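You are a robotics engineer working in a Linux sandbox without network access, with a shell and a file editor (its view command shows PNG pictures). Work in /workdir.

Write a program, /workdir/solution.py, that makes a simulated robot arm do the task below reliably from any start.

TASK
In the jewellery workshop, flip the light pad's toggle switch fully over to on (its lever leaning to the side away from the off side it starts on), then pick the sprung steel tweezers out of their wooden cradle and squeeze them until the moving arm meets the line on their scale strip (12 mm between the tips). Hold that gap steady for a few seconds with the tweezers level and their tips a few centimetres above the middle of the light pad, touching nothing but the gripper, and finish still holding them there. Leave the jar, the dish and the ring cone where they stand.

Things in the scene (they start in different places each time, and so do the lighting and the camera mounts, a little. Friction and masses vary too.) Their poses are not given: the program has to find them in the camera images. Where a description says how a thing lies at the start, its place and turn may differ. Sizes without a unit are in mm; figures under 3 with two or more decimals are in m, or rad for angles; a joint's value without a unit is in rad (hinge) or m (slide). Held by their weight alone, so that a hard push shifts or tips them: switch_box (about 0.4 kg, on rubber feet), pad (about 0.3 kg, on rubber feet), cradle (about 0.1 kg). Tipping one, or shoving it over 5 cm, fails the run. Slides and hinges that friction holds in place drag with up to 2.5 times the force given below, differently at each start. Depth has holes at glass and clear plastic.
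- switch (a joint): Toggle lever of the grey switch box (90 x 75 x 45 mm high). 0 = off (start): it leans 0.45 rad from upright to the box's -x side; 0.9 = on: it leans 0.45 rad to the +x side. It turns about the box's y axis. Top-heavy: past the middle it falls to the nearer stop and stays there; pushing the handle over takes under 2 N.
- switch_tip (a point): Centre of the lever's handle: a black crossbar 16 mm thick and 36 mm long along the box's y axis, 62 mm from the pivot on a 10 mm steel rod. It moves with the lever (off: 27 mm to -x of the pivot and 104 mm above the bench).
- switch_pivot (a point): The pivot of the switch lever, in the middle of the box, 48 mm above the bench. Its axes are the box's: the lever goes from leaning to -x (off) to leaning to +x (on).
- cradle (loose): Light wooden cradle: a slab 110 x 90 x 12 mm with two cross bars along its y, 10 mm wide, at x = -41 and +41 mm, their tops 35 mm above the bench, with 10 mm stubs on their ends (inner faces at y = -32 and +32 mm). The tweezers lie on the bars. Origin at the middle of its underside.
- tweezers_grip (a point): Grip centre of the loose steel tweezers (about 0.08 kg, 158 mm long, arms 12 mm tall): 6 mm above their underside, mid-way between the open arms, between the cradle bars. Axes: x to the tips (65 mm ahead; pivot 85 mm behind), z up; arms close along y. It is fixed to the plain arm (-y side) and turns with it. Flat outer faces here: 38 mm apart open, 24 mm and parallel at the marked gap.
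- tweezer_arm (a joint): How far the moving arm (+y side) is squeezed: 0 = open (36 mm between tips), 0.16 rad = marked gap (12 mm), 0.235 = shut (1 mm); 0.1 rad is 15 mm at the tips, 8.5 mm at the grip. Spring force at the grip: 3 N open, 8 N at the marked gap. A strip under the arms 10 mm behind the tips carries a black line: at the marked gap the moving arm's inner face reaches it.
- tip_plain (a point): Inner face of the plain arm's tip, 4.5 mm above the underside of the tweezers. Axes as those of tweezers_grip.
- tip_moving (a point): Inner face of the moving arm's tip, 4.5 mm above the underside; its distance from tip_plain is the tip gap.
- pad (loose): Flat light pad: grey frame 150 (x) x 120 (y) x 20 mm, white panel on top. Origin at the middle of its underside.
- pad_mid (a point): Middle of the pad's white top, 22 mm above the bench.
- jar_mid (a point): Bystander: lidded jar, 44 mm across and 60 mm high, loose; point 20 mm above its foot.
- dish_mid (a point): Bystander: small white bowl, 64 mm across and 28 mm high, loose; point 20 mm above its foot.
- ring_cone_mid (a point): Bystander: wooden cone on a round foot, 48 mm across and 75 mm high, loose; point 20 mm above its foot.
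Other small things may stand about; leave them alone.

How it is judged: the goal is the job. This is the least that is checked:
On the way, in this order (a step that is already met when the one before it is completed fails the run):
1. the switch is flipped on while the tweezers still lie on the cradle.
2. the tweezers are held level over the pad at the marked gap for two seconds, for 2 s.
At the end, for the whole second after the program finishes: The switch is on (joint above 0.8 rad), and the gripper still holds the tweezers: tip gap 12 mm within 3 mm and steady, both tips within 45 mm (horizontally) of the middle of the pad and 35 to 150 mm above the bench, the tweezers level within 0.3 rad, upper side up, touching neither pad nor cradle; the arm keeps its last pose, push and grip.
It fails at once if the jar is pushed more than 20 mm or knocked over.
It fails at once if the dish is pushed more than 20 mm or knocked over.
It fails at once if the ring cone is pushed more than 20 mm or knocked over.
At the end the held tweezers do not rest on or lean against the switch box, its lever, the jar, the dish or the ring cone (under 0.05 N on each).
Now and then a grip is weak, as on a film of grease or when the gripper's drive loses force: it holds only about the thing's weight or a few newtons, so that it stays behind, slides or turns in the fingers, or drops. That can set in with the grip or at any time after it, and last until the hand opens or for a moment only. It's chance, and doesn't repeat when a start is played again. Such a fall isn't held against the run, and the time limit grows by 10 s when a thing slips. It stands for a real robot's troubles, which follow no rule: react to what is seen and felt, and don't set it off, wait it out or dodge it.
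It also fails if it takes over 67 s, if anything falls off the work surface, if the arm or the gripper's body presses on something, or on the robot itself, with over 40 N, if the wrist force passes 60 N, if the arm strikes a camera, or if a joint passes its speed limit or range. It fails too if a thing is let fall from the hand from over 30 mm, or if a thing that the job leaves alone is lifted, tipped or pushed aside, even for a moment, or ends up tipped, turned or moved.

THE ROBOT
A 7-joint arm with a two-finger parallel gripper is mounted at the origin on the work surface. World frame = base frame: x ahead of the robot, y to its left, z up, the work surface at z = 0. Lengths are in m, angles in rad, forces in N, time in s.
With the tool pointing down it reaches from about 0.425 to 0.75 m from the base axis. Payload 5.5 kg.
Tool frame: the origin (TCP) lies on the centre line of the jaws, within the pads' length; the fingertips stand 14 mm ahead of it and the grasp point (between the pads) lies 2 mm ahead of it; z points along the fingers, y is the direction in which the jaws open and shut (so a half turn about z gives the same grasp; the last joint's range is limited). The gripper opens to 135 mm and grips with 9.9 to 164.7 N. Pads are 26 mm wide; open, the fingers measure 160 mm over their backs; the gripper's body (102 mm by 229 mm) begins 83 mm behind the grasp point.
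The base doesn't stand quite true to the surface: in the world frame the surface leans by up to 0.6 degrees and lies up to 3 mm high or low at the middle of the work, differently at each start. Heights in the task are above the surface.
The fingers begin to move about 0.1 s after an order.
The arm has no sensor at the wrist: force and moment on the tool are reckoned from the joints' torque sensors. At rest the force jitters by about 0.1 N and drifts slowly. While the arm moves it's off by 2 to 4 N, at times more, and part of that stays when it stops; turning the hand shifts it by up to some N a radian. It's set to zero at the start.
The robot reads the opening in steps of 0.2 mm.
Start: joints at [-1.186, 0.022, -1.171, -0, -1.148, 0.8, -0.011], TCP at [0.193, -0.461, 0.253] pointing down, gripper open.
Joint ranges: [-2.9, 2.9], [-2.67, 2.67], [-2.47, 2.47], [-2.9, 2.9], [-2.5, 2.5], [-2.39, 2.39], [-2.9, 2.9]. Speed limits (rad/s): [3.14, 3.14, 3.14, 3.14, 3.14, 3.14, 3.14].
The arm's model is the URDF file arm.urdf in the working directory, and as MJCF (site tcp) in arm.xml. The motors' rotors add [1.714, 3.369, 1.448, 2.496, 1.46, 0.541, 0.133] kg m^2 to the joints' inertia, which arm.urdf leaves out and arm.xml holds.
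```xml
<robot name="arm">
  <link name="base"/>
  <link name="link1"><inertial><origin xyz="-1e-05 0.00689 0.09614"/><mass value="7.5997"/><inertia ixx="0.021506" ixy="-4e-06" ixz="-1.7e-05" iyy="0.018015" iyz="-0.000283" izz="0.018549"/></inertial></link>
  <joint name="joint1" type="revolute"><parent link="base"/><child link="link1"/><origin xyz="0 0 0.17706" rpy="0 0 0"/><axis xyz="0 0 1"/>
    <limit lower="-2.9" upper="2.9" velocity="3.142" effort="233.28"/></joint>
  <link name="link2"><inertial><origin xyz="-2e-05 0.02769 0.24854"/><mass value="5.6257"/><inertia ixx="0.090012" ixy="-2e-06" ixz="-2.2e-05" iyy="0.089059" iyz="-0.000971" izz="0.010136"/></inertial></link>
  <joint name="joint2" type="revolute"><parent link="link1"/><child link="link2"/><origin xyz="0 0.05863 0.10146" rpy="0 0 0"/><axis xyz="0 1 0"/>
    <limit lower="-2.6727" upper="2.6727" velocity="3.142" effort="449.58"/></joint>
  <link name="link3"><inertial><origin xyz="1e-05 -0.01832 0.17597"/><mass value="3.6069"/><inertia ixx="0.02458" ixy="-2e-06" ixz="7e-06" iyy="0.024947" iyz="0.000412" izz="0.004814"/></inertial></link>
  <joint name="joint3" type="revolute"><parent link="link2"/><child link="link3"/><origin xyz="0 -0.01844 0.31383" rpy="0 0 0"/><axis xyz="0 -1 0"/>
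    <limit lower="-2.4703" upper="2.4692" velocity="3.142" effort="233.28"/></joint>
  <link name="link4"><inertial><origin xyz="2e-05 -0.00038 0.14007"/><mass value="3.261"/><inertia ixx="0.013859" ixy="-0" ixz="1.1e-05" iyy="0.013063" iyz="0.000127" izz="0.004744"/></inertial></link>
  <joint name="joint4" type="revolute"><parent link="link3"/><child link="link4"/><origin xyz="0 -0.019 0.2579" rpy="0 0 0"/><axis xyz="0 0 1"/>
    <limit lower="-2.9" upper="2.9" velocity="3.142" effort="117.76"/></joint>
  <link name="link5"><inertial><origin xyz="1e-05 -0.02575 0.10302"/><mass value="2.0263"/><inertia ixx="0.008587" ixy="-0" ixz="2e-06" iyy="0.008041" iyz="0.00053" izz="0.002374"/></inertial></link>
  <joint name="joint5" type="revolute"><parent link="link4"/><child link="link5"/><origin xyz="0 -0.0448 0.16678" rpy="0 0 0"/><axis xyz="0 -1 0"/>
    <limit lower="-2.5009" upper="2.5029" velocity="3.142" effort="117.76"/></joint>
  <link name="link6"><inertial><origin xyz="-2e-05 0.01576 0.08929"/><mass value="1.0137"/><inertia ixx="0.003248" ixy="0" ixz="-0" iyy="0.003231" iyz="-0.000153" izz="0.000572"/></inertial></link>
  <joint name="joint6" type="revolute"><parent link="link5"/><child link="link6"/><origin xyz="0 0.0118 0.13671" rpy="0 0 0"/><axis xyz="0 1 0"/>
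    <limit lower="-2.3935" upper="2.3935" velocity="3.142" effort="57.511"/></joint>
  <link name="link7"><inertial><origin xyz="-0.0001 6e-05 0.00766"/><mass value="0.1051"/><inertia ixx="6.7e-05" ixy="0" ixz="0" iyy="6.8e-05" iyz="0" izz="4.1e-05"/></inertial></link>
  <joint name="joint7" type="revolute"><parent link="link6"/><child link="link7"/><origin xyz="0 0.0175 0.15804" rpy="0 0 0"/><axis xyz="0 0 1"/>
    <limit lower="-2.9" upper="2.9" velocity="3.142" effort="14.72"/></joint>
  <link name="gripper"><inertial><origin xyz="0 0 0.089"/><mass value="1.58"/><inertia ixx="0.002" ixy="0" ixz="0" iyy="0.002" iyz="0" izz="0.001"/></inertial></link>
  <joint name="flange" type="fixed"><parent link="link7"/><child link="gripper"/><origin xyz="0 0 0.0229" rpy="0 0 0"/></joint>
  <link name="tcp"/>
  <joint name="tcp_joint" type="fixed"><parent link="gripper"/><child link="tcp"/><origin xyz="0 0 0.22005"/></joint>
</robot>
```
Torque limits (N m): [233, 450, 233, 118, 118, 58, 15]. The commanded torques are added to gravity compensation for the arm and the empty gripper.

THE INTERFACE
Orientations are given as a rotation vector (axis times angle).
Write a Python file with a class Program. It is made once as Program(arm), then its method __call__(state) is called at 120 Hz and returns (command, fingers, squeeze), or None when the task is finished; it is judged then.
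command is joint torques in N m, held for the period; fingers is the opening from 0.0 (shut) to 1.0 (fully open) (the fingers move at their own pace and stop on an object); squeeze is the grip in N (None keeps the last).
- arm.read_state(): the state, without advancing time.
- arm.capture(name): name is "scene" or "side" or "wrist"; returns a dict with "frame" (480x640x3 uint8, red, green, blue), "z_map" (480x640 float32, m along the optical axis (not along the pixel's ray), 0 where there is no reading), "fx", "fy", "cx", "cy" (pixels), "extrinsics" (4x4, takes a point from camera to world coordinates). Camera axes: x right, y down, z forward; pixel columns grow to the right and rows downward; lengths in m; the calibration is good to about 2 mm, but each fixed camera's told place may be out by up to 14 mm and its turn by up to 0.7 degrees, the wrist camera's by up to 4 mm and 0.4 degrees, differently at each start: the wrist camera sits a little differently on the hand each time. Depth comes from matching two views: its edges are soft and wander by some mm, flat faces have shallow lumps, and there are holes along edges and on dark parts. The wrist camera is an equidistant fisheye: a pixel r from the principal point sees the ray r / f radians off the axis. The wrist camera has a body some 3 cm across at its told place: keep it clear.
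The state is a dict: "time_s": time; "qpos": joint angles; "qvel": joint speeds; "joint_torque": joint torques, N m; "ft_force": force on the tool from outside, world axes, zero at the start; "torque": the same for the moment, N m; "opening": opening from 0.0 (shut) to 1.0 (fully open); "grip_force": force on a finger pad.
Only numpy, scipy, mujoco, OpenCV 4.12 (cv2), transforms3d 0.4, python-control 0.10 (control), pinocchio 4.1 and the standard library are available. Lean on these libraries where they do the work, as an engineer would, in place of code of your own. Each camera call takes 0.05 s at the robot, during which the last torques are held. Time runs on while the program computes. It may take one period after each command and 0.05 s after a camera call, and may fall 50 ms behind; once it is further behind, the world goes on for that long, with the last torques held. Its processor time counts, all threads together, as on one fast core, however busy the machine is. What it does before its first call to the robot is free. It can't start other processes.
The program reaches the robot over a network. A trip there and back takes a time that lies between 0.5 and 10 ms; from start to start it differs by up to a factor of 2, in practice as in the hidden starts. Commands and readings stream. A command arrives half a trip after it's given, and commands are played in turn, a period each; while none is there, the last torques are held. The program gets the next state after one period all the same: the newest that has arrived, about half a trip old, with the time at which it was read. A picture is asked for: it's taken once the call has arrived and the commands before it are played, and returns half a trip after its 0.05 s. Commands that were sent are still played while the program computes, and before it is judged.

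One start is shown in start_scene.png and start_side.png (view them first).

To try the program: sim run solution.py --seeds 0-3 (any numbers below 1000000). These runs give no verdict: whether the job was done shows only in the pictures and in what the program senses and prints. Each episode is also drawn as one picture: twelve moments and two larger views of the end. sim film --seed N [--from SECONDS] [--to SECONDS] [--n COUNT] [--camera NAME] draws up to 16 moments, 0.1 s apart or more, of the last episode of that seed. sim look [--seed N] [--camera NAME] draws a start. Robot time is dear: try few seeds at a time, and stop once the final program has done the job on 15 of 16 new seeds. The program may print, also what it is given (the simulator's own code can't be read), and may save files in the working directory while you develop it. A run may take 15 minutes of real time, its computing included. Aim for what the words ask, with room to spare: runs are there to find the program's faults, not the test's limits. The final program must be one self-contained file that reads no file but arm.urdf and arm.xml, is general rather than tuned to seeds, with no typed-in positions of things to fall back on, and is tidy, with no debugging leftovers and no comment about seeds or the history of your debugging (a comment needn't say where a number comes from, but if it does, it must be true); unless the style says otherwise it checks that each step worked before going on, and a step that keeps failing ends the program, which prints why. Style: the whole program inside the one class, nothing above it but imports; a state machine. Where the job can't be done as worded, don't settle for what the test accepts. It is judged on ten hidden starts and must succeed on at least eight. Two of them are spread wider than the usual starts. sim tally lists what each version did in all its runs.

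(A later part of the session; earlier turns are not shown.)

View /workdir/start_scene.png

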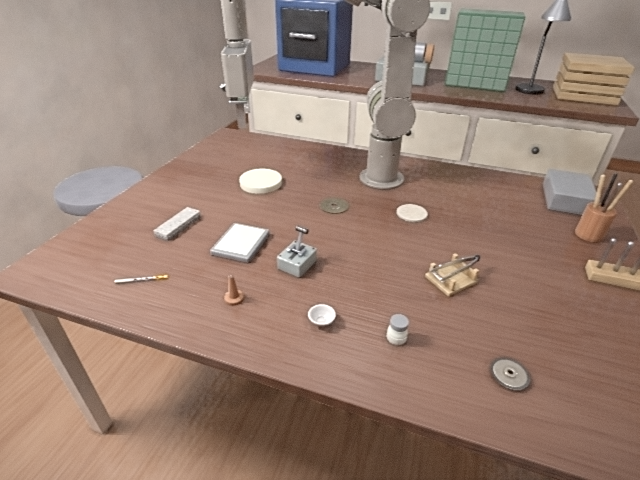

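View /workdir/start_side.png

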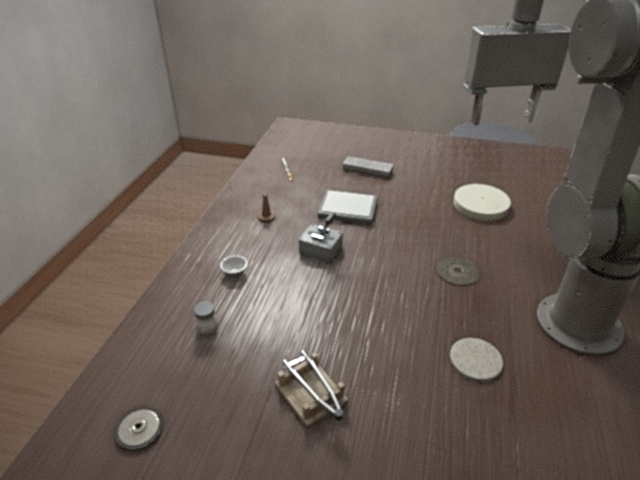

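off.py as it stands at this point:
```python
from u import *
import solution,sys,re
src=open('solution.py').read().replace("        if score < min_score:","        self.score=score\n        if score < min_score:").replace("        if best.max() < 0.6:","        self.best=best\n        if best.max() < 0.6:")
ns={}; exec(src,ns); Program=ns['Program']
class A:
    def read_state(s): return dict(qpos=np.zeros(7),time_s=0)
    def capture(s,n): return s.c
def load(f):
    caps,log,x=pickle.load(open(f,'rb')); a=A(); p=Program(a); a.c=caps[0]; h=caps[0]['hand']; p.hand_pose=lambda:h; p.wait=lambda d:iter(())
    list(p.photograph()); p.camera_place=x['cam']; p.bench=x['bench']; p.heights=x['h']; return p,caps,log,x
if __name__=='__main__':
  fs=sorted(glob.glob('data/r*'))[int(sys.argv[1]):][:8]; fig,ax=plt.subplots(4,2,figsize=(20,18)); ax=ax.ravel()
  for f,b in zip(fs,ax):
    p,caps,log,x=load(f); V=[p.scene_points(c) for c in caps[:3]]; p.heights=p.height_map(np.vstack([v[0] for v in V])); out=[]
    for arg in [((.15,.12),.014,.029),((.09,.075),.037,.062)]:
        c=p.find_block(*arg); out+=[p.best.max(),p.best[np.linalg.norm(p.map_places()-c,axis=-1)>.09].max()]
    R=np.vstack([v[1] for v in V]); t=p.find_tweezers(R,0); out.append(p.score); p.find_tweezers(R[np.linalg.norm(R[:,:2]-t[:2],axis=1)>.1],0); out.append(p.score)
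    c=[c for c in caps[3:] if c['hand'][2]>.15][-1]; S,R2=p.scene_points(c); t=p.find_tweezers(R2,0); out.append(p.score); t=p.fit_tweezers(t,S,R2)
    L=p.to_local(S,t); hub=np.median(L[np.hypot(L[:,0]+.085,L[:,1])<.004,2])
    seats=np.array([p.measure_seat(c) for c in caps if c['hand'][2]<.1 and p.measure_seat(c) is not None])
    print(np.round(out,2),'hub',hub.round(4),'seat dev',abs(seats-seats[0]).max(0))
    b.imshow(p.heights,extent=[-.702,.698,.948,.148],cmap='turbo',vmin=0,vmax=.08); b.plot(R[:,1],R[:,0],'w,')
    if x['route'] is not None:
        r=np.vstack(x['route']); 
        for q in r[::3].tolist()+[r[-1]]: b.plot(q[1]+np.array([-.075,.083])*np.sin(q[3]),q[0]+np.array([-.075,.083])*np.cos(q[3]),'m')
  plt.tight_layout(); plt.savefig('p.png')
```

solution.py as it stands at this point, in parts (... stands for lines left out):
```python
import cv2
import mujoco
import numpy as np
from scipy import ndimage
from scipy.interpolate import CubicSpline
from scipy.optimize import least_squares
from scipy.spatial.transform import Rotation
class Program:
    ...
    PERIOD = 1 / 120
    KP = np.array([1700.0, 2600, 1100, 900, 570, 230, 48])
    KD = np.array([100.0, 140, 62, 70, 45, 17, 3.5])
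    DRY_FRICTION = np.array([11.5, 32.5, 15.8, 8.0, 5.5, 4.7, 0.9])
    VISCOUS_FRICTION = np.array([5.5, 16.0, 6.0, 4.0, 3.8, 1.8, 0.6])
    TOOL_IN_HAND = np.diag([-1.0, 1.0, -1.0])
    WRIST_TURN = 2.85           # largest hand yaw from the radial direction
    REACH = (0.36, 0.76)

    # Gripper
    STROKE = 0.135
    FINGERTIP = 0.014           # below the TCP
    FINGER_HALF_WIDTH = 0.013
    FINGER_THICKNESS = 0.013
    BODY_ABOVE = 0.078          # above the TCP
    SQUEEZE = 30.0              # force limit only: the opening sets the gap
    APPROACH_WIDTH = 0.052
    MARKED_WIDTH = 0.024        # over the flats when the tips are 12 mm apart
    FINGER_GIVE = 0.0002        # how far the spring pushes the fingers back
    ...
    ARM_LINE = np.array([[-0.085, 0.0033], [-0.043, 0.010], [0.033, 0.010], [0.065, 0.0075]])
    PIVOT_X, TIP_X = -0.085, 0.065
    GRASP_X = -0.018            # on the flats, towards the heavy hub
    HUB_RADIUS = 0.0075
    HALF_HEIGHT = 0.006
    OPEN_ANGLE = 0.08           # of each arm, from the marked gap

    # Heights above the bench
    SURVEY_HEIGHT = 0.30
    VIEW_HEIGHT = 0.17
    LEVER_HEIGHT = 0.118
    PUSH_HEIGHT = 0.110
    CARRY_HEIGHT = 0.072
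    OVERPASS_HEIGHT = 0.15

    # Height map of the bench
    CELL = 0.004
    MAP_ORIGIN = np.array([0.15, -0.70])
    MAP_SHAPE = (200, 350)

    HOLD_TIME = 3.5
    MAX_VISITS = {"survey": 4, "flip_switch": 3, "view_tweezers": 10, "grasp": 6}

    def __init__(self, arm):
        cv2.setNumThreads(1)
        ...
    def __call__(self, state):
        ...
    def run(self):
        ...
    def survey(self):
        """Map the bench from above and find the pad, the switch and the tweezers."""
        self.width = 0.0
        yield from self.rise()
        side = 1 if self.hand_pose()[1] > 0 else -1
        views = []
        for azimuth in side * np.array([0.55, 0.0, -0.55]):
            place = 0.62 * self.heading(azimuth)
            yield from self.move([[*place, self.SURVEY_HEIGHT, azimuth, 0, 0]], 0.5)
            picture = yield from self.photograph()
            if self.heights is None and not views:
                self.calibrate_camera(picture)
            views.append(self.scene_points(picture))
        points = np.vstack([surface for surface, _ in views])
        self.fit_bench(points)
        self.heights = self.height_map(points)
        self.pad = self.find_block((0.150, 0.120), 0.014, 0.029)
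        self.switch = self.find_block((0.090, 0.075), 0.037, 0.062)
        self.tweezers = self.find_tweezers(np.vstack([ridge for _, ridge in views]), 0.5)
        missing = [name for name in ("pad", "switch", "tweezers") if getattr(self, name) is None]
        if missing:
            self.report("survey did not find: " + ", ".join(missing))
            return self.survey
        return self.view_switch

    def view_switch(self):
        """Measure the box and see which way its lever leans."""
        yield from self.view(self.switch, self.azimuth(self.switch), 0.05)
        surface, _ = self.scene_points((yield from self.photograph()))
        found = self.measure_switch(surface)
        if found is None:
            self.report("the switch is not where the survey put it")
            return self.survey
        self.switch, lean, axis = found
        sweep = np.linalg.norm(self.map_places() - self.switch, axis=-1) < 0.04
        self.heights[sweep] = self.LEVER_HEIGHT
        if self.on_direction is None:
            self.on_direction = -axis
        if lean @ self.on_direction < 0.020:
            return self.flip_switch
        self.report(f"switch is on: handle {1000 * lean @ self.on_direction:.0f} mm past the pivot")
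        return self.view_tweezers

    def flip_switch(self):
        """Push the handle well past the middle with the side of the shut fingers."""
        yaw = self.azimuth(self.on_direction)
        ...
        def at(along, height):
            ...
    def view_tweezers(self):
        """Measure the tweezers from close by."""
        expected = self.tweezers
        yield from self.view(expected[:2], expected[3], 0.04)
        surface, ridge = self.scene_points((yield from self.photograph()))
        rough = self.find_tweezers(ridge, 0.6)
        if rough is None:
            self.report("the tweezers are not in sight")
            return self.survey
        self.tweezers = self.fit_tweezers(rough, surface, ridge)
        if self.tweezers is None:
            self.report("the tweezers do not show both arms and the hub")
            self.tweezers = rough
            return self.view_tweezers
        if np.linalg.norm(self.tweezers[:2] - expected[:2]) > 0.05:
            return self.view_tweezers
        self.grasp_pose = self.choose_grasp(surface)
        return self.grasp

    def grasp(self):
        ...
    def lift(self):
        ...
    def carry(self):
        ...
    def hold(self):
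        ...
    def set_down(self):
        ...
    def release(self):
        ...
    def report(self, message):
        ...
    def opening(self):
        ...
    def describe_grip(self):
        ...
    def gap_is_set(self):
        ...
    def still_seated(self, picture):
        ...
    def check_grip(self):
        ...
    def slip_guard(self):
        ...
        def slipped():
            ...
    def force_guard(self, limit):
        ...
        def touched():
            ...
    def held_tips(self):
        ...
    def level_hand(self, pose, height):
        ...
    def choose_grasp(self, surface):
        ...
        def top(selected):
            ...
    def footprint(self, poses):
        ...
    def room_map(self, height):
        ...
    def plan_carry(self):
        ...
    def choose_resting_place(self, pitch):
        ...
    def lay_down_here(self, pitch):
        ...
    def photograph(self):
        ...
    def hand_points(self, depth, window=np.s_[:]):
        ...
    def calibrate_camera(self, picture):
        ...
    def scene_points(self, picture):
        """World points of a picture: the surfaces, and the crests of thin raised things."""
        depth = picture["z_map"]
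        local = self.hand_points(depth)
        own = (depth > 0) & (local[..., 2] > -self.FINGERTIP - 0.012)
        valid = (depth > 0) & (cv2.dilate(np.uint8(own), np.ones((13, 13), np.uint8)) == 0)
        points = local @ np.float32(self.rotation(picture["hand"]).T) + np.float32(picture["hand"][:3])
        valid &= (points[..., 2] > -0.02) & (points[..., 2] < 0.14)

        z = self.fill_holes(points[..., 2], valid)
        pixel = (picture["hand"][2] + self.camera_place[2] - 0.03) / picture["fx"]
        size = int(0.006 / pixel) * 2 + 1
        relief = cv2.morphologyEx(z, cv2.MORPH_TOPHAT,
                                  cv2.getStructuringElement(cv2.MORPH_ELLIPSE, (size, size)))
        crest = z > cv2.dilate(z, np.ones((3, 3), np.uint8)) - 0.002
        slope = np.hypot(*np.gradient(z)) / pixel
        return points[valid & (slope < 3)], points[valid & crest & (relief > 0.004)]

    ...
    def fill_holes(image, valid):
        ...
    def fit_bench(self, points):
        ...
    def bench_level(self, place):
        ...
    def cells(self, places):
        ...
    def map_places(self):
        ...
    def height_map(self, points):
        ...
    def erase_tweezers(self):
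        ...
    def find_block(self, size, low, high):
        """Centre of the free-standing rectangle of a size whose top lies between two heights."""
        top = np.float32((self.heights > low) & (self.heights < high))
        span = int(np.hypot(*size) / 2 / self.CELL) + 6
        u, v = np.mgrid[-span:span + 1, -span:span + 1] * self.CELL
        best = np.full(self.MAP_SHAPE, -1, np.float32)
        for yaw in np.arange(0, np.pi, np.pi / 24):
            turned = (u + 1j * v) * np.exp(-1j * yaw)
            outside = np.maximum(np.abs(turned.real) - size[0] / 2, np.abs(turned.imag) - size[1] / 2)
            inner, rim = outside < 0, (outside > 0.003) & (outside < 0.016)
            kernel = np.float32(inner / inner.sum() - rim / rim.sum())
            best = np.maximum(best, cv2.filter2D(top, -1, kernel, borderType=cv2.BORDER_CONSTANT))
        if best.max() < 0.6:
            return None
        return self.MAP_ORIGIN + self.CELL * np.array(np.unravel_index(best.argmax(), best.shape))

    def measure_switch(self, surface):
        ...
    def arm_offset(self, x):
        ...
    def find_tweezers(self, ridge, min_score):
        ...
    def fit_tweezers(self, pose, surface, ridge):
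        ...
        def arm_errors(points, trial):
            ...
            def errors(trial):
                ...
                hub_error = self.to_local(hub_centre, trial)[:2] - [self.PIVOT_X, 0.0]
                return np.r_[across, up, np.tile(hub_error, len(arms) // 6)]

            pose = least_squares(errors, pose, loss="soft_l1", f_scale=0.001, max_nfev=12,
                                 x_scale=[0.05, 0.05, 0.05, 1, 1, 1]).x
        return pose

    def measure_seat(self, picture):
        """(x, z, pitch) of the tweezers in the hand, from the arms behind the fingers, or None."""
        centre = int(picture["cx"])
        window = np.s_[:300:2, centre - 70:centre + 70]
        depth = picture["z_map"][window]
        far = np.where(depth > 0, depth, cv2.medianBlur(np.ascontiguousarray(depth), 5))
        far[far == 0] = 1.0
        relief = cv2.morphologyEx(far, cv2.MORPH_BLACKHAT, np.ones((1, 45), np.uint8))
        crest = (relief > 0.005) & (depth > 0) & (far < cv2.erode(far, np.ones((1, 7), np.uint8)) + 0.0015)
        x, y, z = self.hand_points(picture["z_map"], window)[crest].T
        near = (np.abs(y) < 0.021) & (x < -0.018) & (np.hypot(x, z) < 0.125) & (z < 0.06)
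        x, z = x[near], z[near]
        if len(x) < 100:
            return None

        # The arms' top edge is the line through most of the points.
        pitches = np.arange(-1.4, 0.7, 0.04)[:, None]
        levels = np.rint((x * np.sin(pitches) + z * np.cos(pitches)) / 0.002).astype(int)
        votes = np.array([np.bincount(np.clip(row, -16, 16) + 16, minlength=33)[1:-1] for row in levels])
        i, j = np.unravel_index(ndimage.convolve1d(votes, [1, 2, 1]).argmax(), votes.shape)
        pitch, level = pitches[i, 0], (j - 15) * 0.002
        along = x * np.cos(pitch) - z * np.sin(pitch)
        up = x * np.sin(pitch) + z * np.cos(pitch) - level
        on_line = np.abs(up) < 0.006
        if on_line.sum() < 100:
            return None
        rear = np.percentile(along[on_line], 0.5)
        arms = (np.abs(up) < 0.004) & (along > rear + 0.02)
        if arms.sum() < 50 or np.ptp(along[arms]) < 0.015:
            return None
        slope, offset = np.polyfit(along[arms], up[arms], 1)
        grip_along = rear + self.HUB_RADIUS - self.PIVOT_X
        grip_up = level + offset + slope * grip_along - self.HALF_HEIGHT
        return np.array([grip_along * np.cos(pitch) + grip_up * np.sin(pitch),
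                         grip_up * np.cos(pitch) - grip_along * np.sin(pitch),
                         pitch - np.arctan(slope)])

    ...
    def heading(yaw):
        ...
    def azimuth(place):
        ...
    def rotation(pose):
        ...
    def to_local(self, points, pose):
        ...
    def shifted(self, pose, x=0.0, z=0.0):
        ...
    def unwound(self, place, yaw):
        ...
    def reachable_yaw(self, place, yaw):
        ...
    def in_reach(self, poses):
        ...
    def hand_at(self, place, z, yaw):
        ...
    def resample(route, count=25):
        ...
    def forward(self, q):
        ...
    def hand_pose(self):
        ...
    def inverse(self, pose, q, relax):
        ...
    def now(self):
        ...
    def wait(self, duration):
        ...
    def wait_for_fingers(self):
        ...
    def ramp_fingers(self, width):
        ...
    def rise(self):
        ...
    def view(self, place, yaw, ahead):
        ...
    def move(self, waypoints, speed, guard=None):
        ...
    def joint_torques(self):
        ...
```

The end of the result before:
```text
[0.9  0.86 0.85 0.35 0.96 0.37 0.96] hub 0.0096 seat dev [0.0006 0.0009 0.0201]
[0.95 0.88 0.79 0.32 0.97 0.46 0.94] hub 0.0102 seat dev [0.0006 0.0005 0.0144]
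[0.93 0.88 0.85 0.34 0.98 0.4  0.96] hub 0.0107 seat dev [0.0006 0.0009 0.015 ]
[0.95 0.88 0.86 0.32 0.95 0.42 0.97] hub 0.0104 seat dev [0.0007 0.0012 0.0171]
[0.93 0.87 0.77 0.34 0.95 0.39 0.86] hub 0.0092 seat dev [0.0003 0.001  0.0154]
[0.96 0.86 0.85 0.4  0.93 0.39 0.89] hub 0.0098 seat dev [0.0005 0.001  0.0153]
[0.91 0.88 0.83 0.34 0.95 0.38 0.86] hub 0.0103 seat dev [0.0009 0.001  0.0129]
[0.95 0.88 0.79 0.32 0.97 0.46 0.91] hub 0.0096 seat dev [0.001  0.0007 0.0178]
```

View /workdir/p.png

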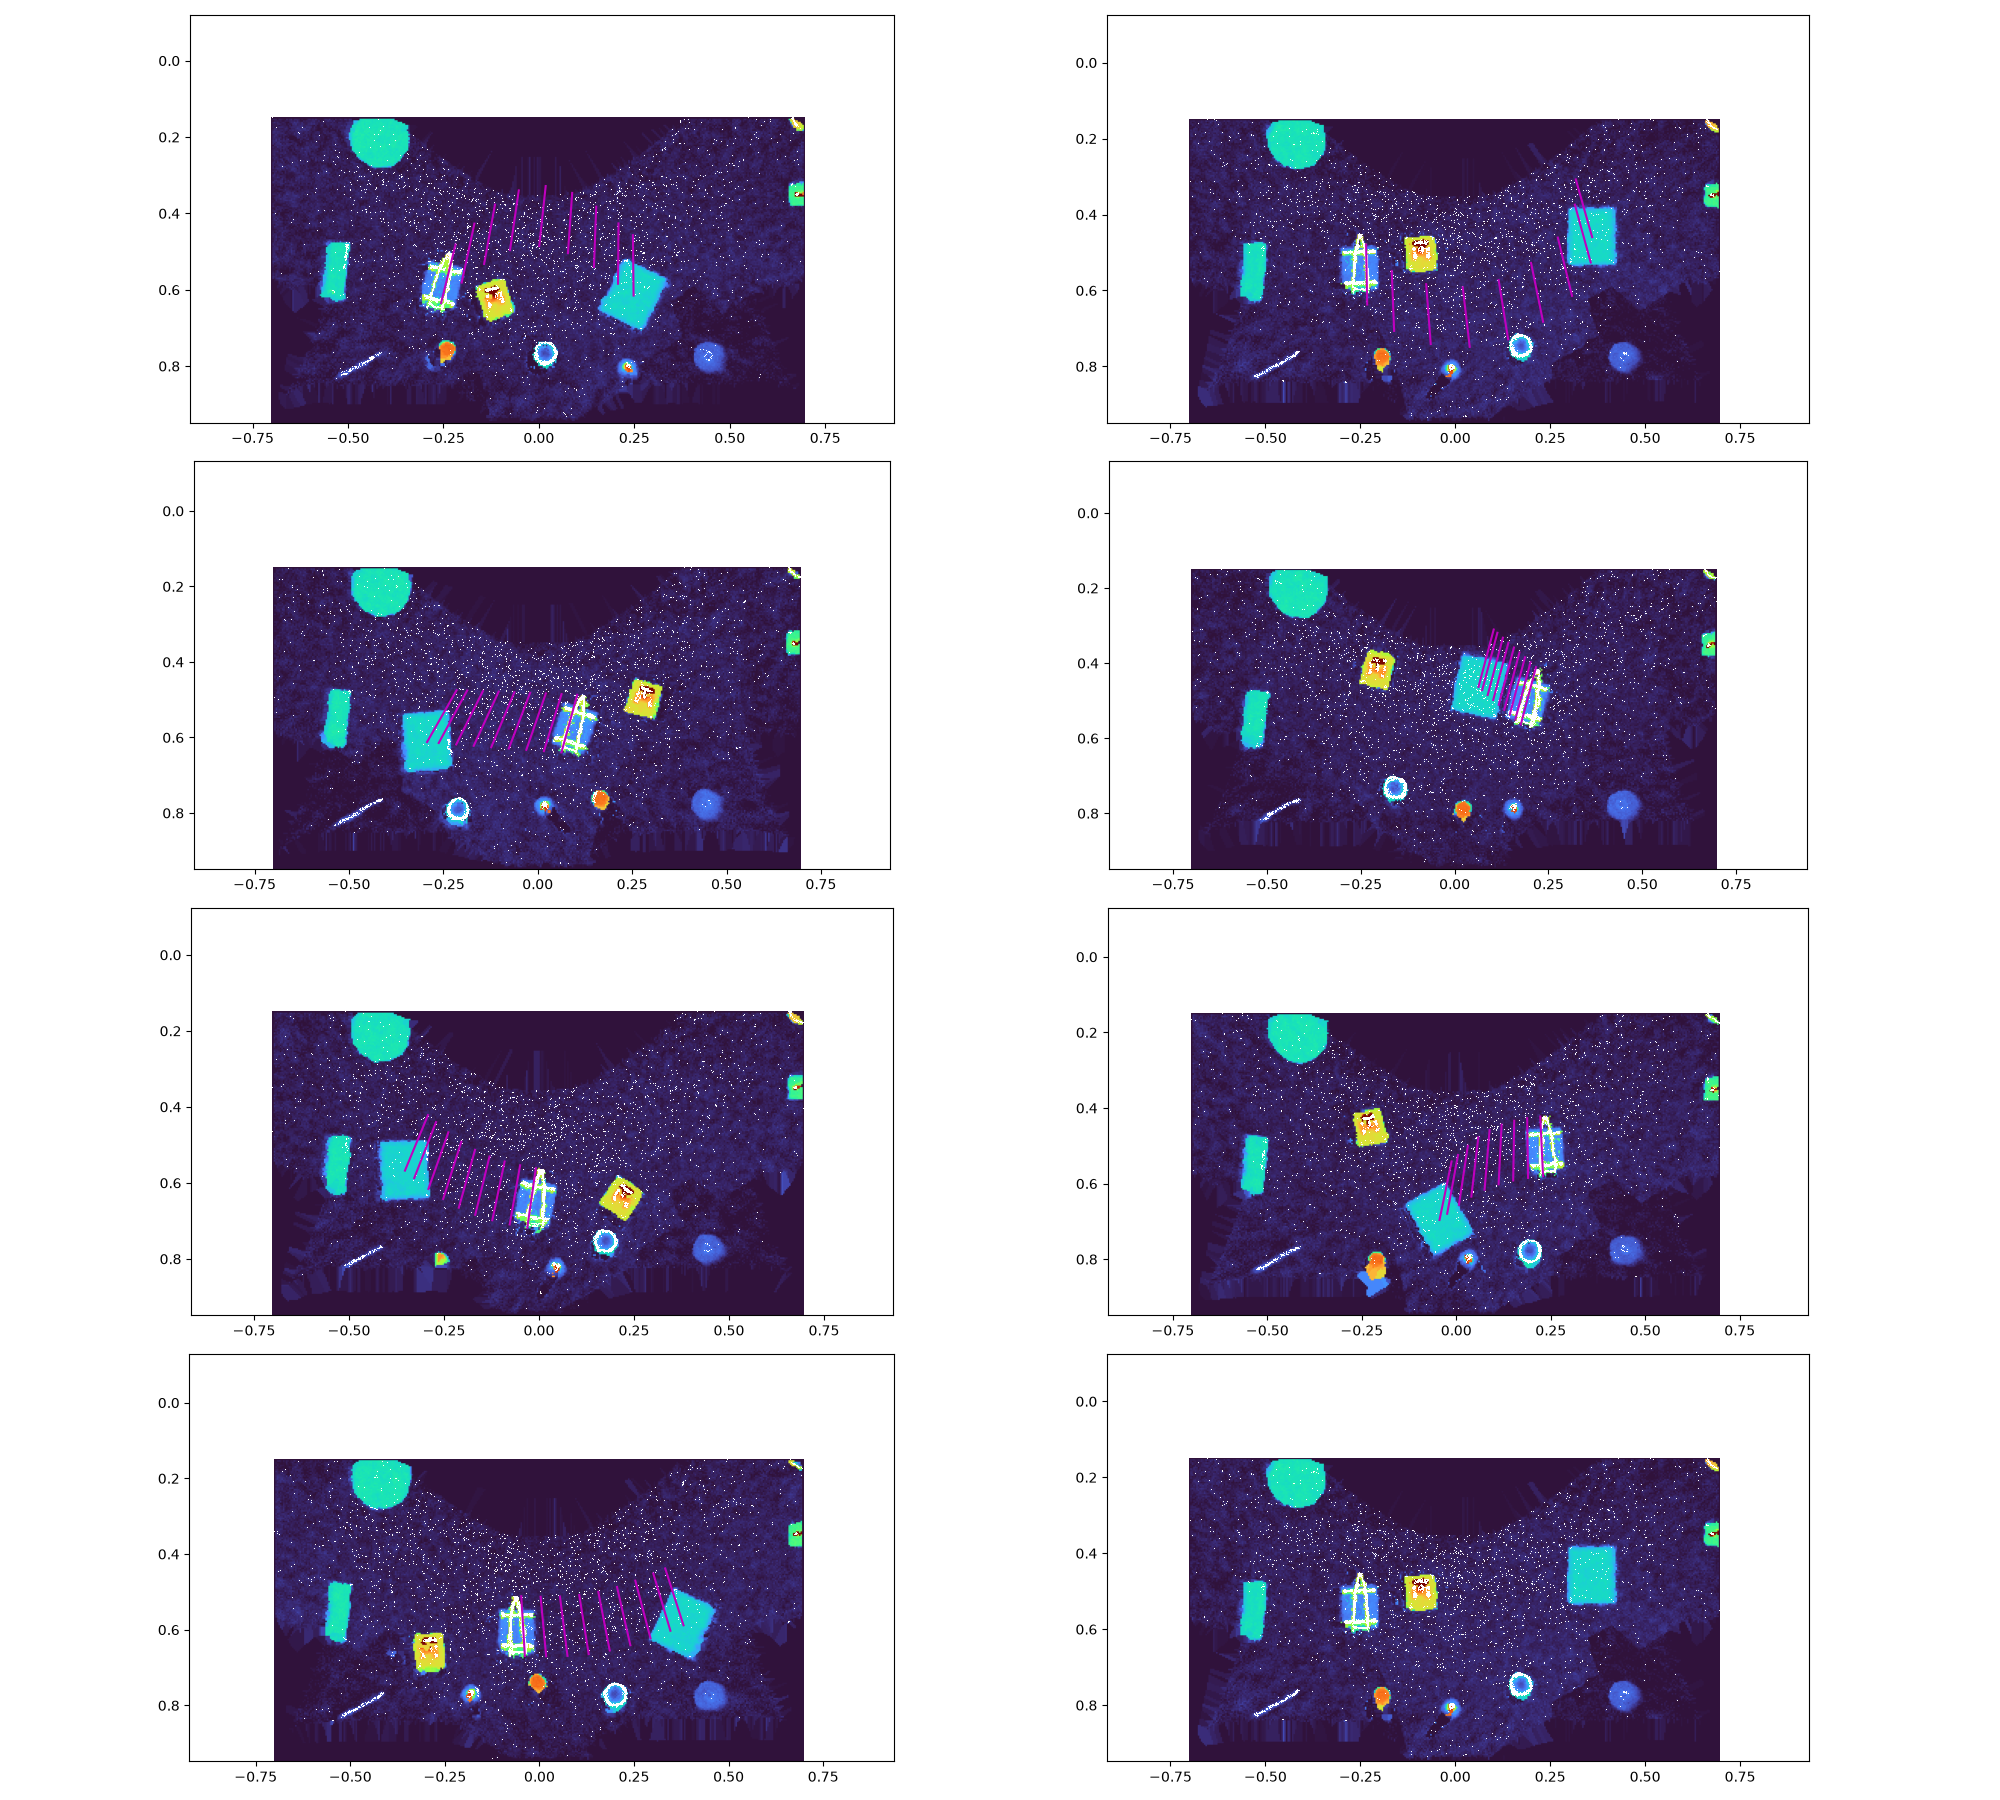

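```bash
cd /workdir; cat > ed.py <<'E'
s=open('solution.py').read()
def rep(a,b):
    global s
    assert s.count(a)==1,(s.count(a),a); s=s.replace(a,b)
def block(start,end,new):
    global s
    a=s.index(start); b=s.index(end,a); s=s[:a]+new+s[b:]
def save(): open('solution.py','w').write(s)
E
python - <<'E'
from ed import *
block("            outside = np.maximum(np.abs(turned.real)","            best = np.maximum",'''            beyond = np.abs([turned.real, turned.imag]) - np.reshape(size, (2, 1, 1)) / 2
            outside = beyond.max(axis=0)
            inner, rim = outside < 0, (outside > 0.003) & (outside < 0.016)
            corners = inner & (beyond.sum(axis=0) > -0.022)     # tell it from a disc
            kernel = np.float32((inner / inner.sum() + corners / corners.sum()) / 2 - rim / rim.sum())
''')
rep("MAP_ORIGIN = np.array([0.15, -0.70])\n    MAP_SHAPE = (200, 350)","MAP_ORIGIN = np.array([0.05, -0.70])\n    MAP_SHAPE = (225, 350)")
rep("z = self.fill_holes(points[..., 2], valid)","z = cv2.medianBlur(self.fill_holes(points[..., 2], valid), 3)")
rep("place = 0.62 * self.heading","place = 0.59 * self.heading")
rep("SURVEY_HEIGHT = 0.30","SURVEY_HEIGHT = 0.32")
rep("REACH = (0.36, 0.76)","REACH = (0.34, 0.76)")
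rep('''            return self.view_tweezers
        self.grasp_pose = self.choose''','''            return self.view_tweezers
        if not self.hub_is_on_top(surface):
            self.report("the tweezers seem to lie upside down")
            return self.view_tweezers
        self.grasp_pose = self.choose''')
rep("    def measure_seat(",'''    def hub_is_on_top(self, surface):
        """The hub stands proud of the arms on the upper side."""
        x, y, z = self.to_local(surface, self.tweezers).T
        return np.median(z[np.hypot(x - self.PIVOT_X, y) < 0.004]) > self.HALF_HEIGHT + 0.0018

    def measure_seat(''')
save()
E
sed -i 's/extent=\[-.702,.698,.948,.148\]/extent=[-.702,.698,.948,.048]/' off.py; python off.py 0
cat > fault.py <<'E'

_B3=Program
class Program(_B3):
    t0=None; armed=True; phase=None
    def view_switch(s):
        yield
        s.heights[np.linalg.norm(s.map_places() - s.switch, axis=-1) < 0.04]=.118
        return s.view_tweezers
    def lift(s):
        s.mark('lift'); return (yield from _B3.lift(s))
    def carry(s):
        s.mark('carry'); return (yield from _B3.carry(s))
    def hold(s):
        s.mark('hold'); return (yield from _B3.hold(s))
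    def mark(s,n):
        if n==WHEN and s.t0 is None: s.t0=s.now()+DELAY
    def __call__(s,st):
        r=_B3.__call__(s,st)
        if r is not None and s.t0 is not None and s.armed and s.now()>s.t0:
            if s.width>.04 or s.now()>s.t0+LAST: s.armed=False
            else: r=(r[0],max(r[1],WIDTH/135),r[2])
        return r
E
mk(){ (cat solution.py hook.py fault.py; echo "WHEN,DELAY,WIDTH,LAST='$2',$3,$4,$5") > f_$1.py; }; declare -f mk > mk.sh
mk a hold 0.5 41 0.3; mk b carry 1.1 41 0.3; mk c carry 0.9 30 99
sim run f_a.py --seeds 2; sim run f_b.py --seeds 4; sim run f_c.py --seeds 7
```

```text
[0.86 0.52 0.88 0.33 0.98 0.34 0.97] hub 0.0102 seat dev [0.0006 0.0009 0.0201]
[0.95 0.52 0.82 0.35 0.98 0.4  0.96] hub 0.0111 seat dev [0.0006 0.0005 0.0144]
[0.9  0.52 0.89 0.37 1.   0.4  0.97] hub 0.0113 seat dev [0.0006 0.0009 0.015 ]
[0.86 0.52 0.89 0.45 0.98 0.38 0.99] hub 0.0109 seat dev [0.0007 0.0012 0.0171]
[0.93 0.54 0.79 0.37 0.98 0.37 0.86] hub 0.0097 seat dev [0.0003 0.001  0.0154]
[0.96 0.51 0.87 0.4  0.97 0.31 0.92] hub 0.0106 seat dev [0.0005 0.001  0.0153]
[0.85 0.52 0.85 0.44 0.97 0.37 0.87] hub 0.011 seat dev [0.0009 0.001  0.0129]
[0.95 0.52 0.82 0.35 0.98 0.4  0.92] hub 0.0103 seat dev [0.001  0.0007 0.0178]
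seed 2: stopped at 35.16 s: the program stopped with an error, or used up its computing time (35.16 s, 2.33 s of it while the program computed)
  peaks (forces smoothed over 0.04 s; joint_speed as a share of its limit): {'wrist_N': 50.23, 'joint_speed': 0.33}
  printed:
    Traceback (most recent call last):
      File "/workdir/f_a.py", line 919, in __call__
        r=_B3.__call__(s,st)
      File "/workdir/f_a.py", line 900, in __call__
        pickle.dump((s.caps,s.log,dict(h=s.heights,route=getattr(s,'route',None),bench=s.bench,cam=s.camera_place,pad=s.pad,sw=s.switch)),open(f'data/r{s.tag}.pk','wb')); return None
        ~~~~~~~~~~~^^^^^^^^^^^^^^^^^^^^^^^^^^^^^^^^^^^^^^^^^^^^^^^^^^^^^^^^^^^^^^^^^^^^^^^^^^^^^^^^^^^^^^^^^^^^^^^^^^^^^^^^^^^^^^^^^^^^^^^^^^^^^^^^^^^^^^^^^^^^^^^^^^^^^^
    OSError: [Errno 27] File too large
    [  4.2 s] rough [ 0.573  0.097  0.036 -0.262  0.006  0.   ]
    [  6.8 s] rough [ 0.571  0.097  0.037 -0.262 -0.003  0.   ]
    [  6.8 s] fit [ 0.5765  0.0952  0.0385 -0.2617 -0.0029  0.0053] grasp [-0.018   0.      0.0021]
    [ 11.9 s] seat [ 0.0167  0.0001 -0.0088] legs 1
    [ 15.1 s] slip: opening 40.9 mm at 0.0 N, turned -0.33 rad in the fingers
    [ 21.8 s] rough [ 0.547 -0.24   0.019 -0.349 -0.209  0.   ]
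    [ 23.5 s] rough [ 0.55  -0.242  0.021 -0.349 -0.201  0.   ]
    [ 23.5 s] fit [ 0.548  -0.2416  0.0221 -0.3661 -0.2063 -0.2328] grasp [-0.012   0.      0.0047]
    [ 30.5 s] seat [ 0.0096 -0.0043 -0.0172] legs 1
    [ 35.2 s] done: opening 24.0 mm at 8.9 N, tips 0 mm off the pad's middle and 72 mm above the bench, tilt 0.00 rad
    1799214487055 fric [11.7 31.8 16.3  8.8  5.2  4.7  0.9] cam [-0.0925 -0.0046  0.1806] pad [ 0.61  -0.292] sw [0.498 0.28 ]
seed 2 drawn, picture: /workdir/pics/film_11_2.png
1 run
seed 4: ran (30.46 s, 2.33 s of it while the program computed)
  peaks (forces smoothed over 0.04 s; joint_speed as a share of its limit): {'wrist_N': 3.2, 'joint_speed': 0.29}
  printed:
    [  4.2 s] rough [ 0.649 -0.004  0.036 -0.087  0.011  0.   ]
    [  7.2 s] rough [ 0.655 -0.006  0.037 -0.087  0.01   0.   ]
    [  7.2 s] fit [ 0.6556 -0.0062  0.0387 -0.1297  0.0036  0.0054] grasp [-0.018   0.      0.0019]
    [ 12.8 s] seat [ 0.0162  0.0003 -0.0135] legs 1
    [ 14.4 s] slip: the tweezers have left the hand
    [ 18.0 s] rough [ 0.576 -0.244  0.005 -0.349 -0.004  0.   ]
    [ 18.0 s] fit [ 0.5777 -0.245   0.0063 -0.3826 -0.0032  0.0254] grasp [-0.018   0.0003  0.0118]
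    [ 24.4 s] seat [ 0.0161 -0.0116 -0.0024] legs 1
    [ 29.0 s] done: opening 24.0 mm at 9.4 N, tips 0 mm off the pad's middle and 72 mm above the bench, tilt 0.00 rad
    1799214528298 fric [11.7 32.7 15.7  8.   5.3  4.6  0.9] cam [-0.0885 -0.0036  0.1806] pad [ 0.566 -0.352] sw [0.638 0.216]
seed 4 drawn, picture: /workdir/pics/film_12_4.png
1 run
seed 7: ran (33.24 s, 2.21 s of it while the program computed)
  peaks (forces smoothed over 0.04 s; joint_speed as a share of its limit): {'wrist_N': 3.14, 'joint_speed': 0.29}
  printed:
    [  4.2 s] rough [ 0.605 -0.059  0.036  0.087 -0.012  0.   ]
    [  7.4 s] rough [ 0.602 -0.06   0.038  0.087  0.     0.   ]
    [  7.4 s] fit [ 0.6027 -0.0605  0.0396  0.0514 -0.0069  0.0247] grasp [-0.018   0.0001  0.0021]
    [ 13.0 s] seat [ 0.0164  0.0004 -0.008 ] legs 1
    [ 14.5 s] slip: opening 30.1 mm at 5.6 N, turned -0.03 rad in the fingers
    [ 20.3 s] rough [ 0.606  0.106  0.006  0.175 -0.011  0.   ]
    [ 20.3 s] fit [ 0.6018  0.1054  0.007   0.168  -0.0129  0.0015] grasp [-0.0178  0.      0.0119]
    [ 26.5 s] seat [ 0.0155 -0.0105 -0.0057] legs 1
    [ 31.8 s] done: opening 24.0 mm at 9.4 N, tips 0 mm off the pad's middle and 71 mm above the bench, tilt 0.00 rad
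    1799214557051 fric [11.6 32.1 16.1  8.   5.3  4.7  0.9] cam [-0.0899 -0.0028  0.1806] pad [0.586 0.38 ] sw [ 0.658 -0.292]
seed 7 drawn, picture: /workdir/pics/film_13_7.png
1 run
```

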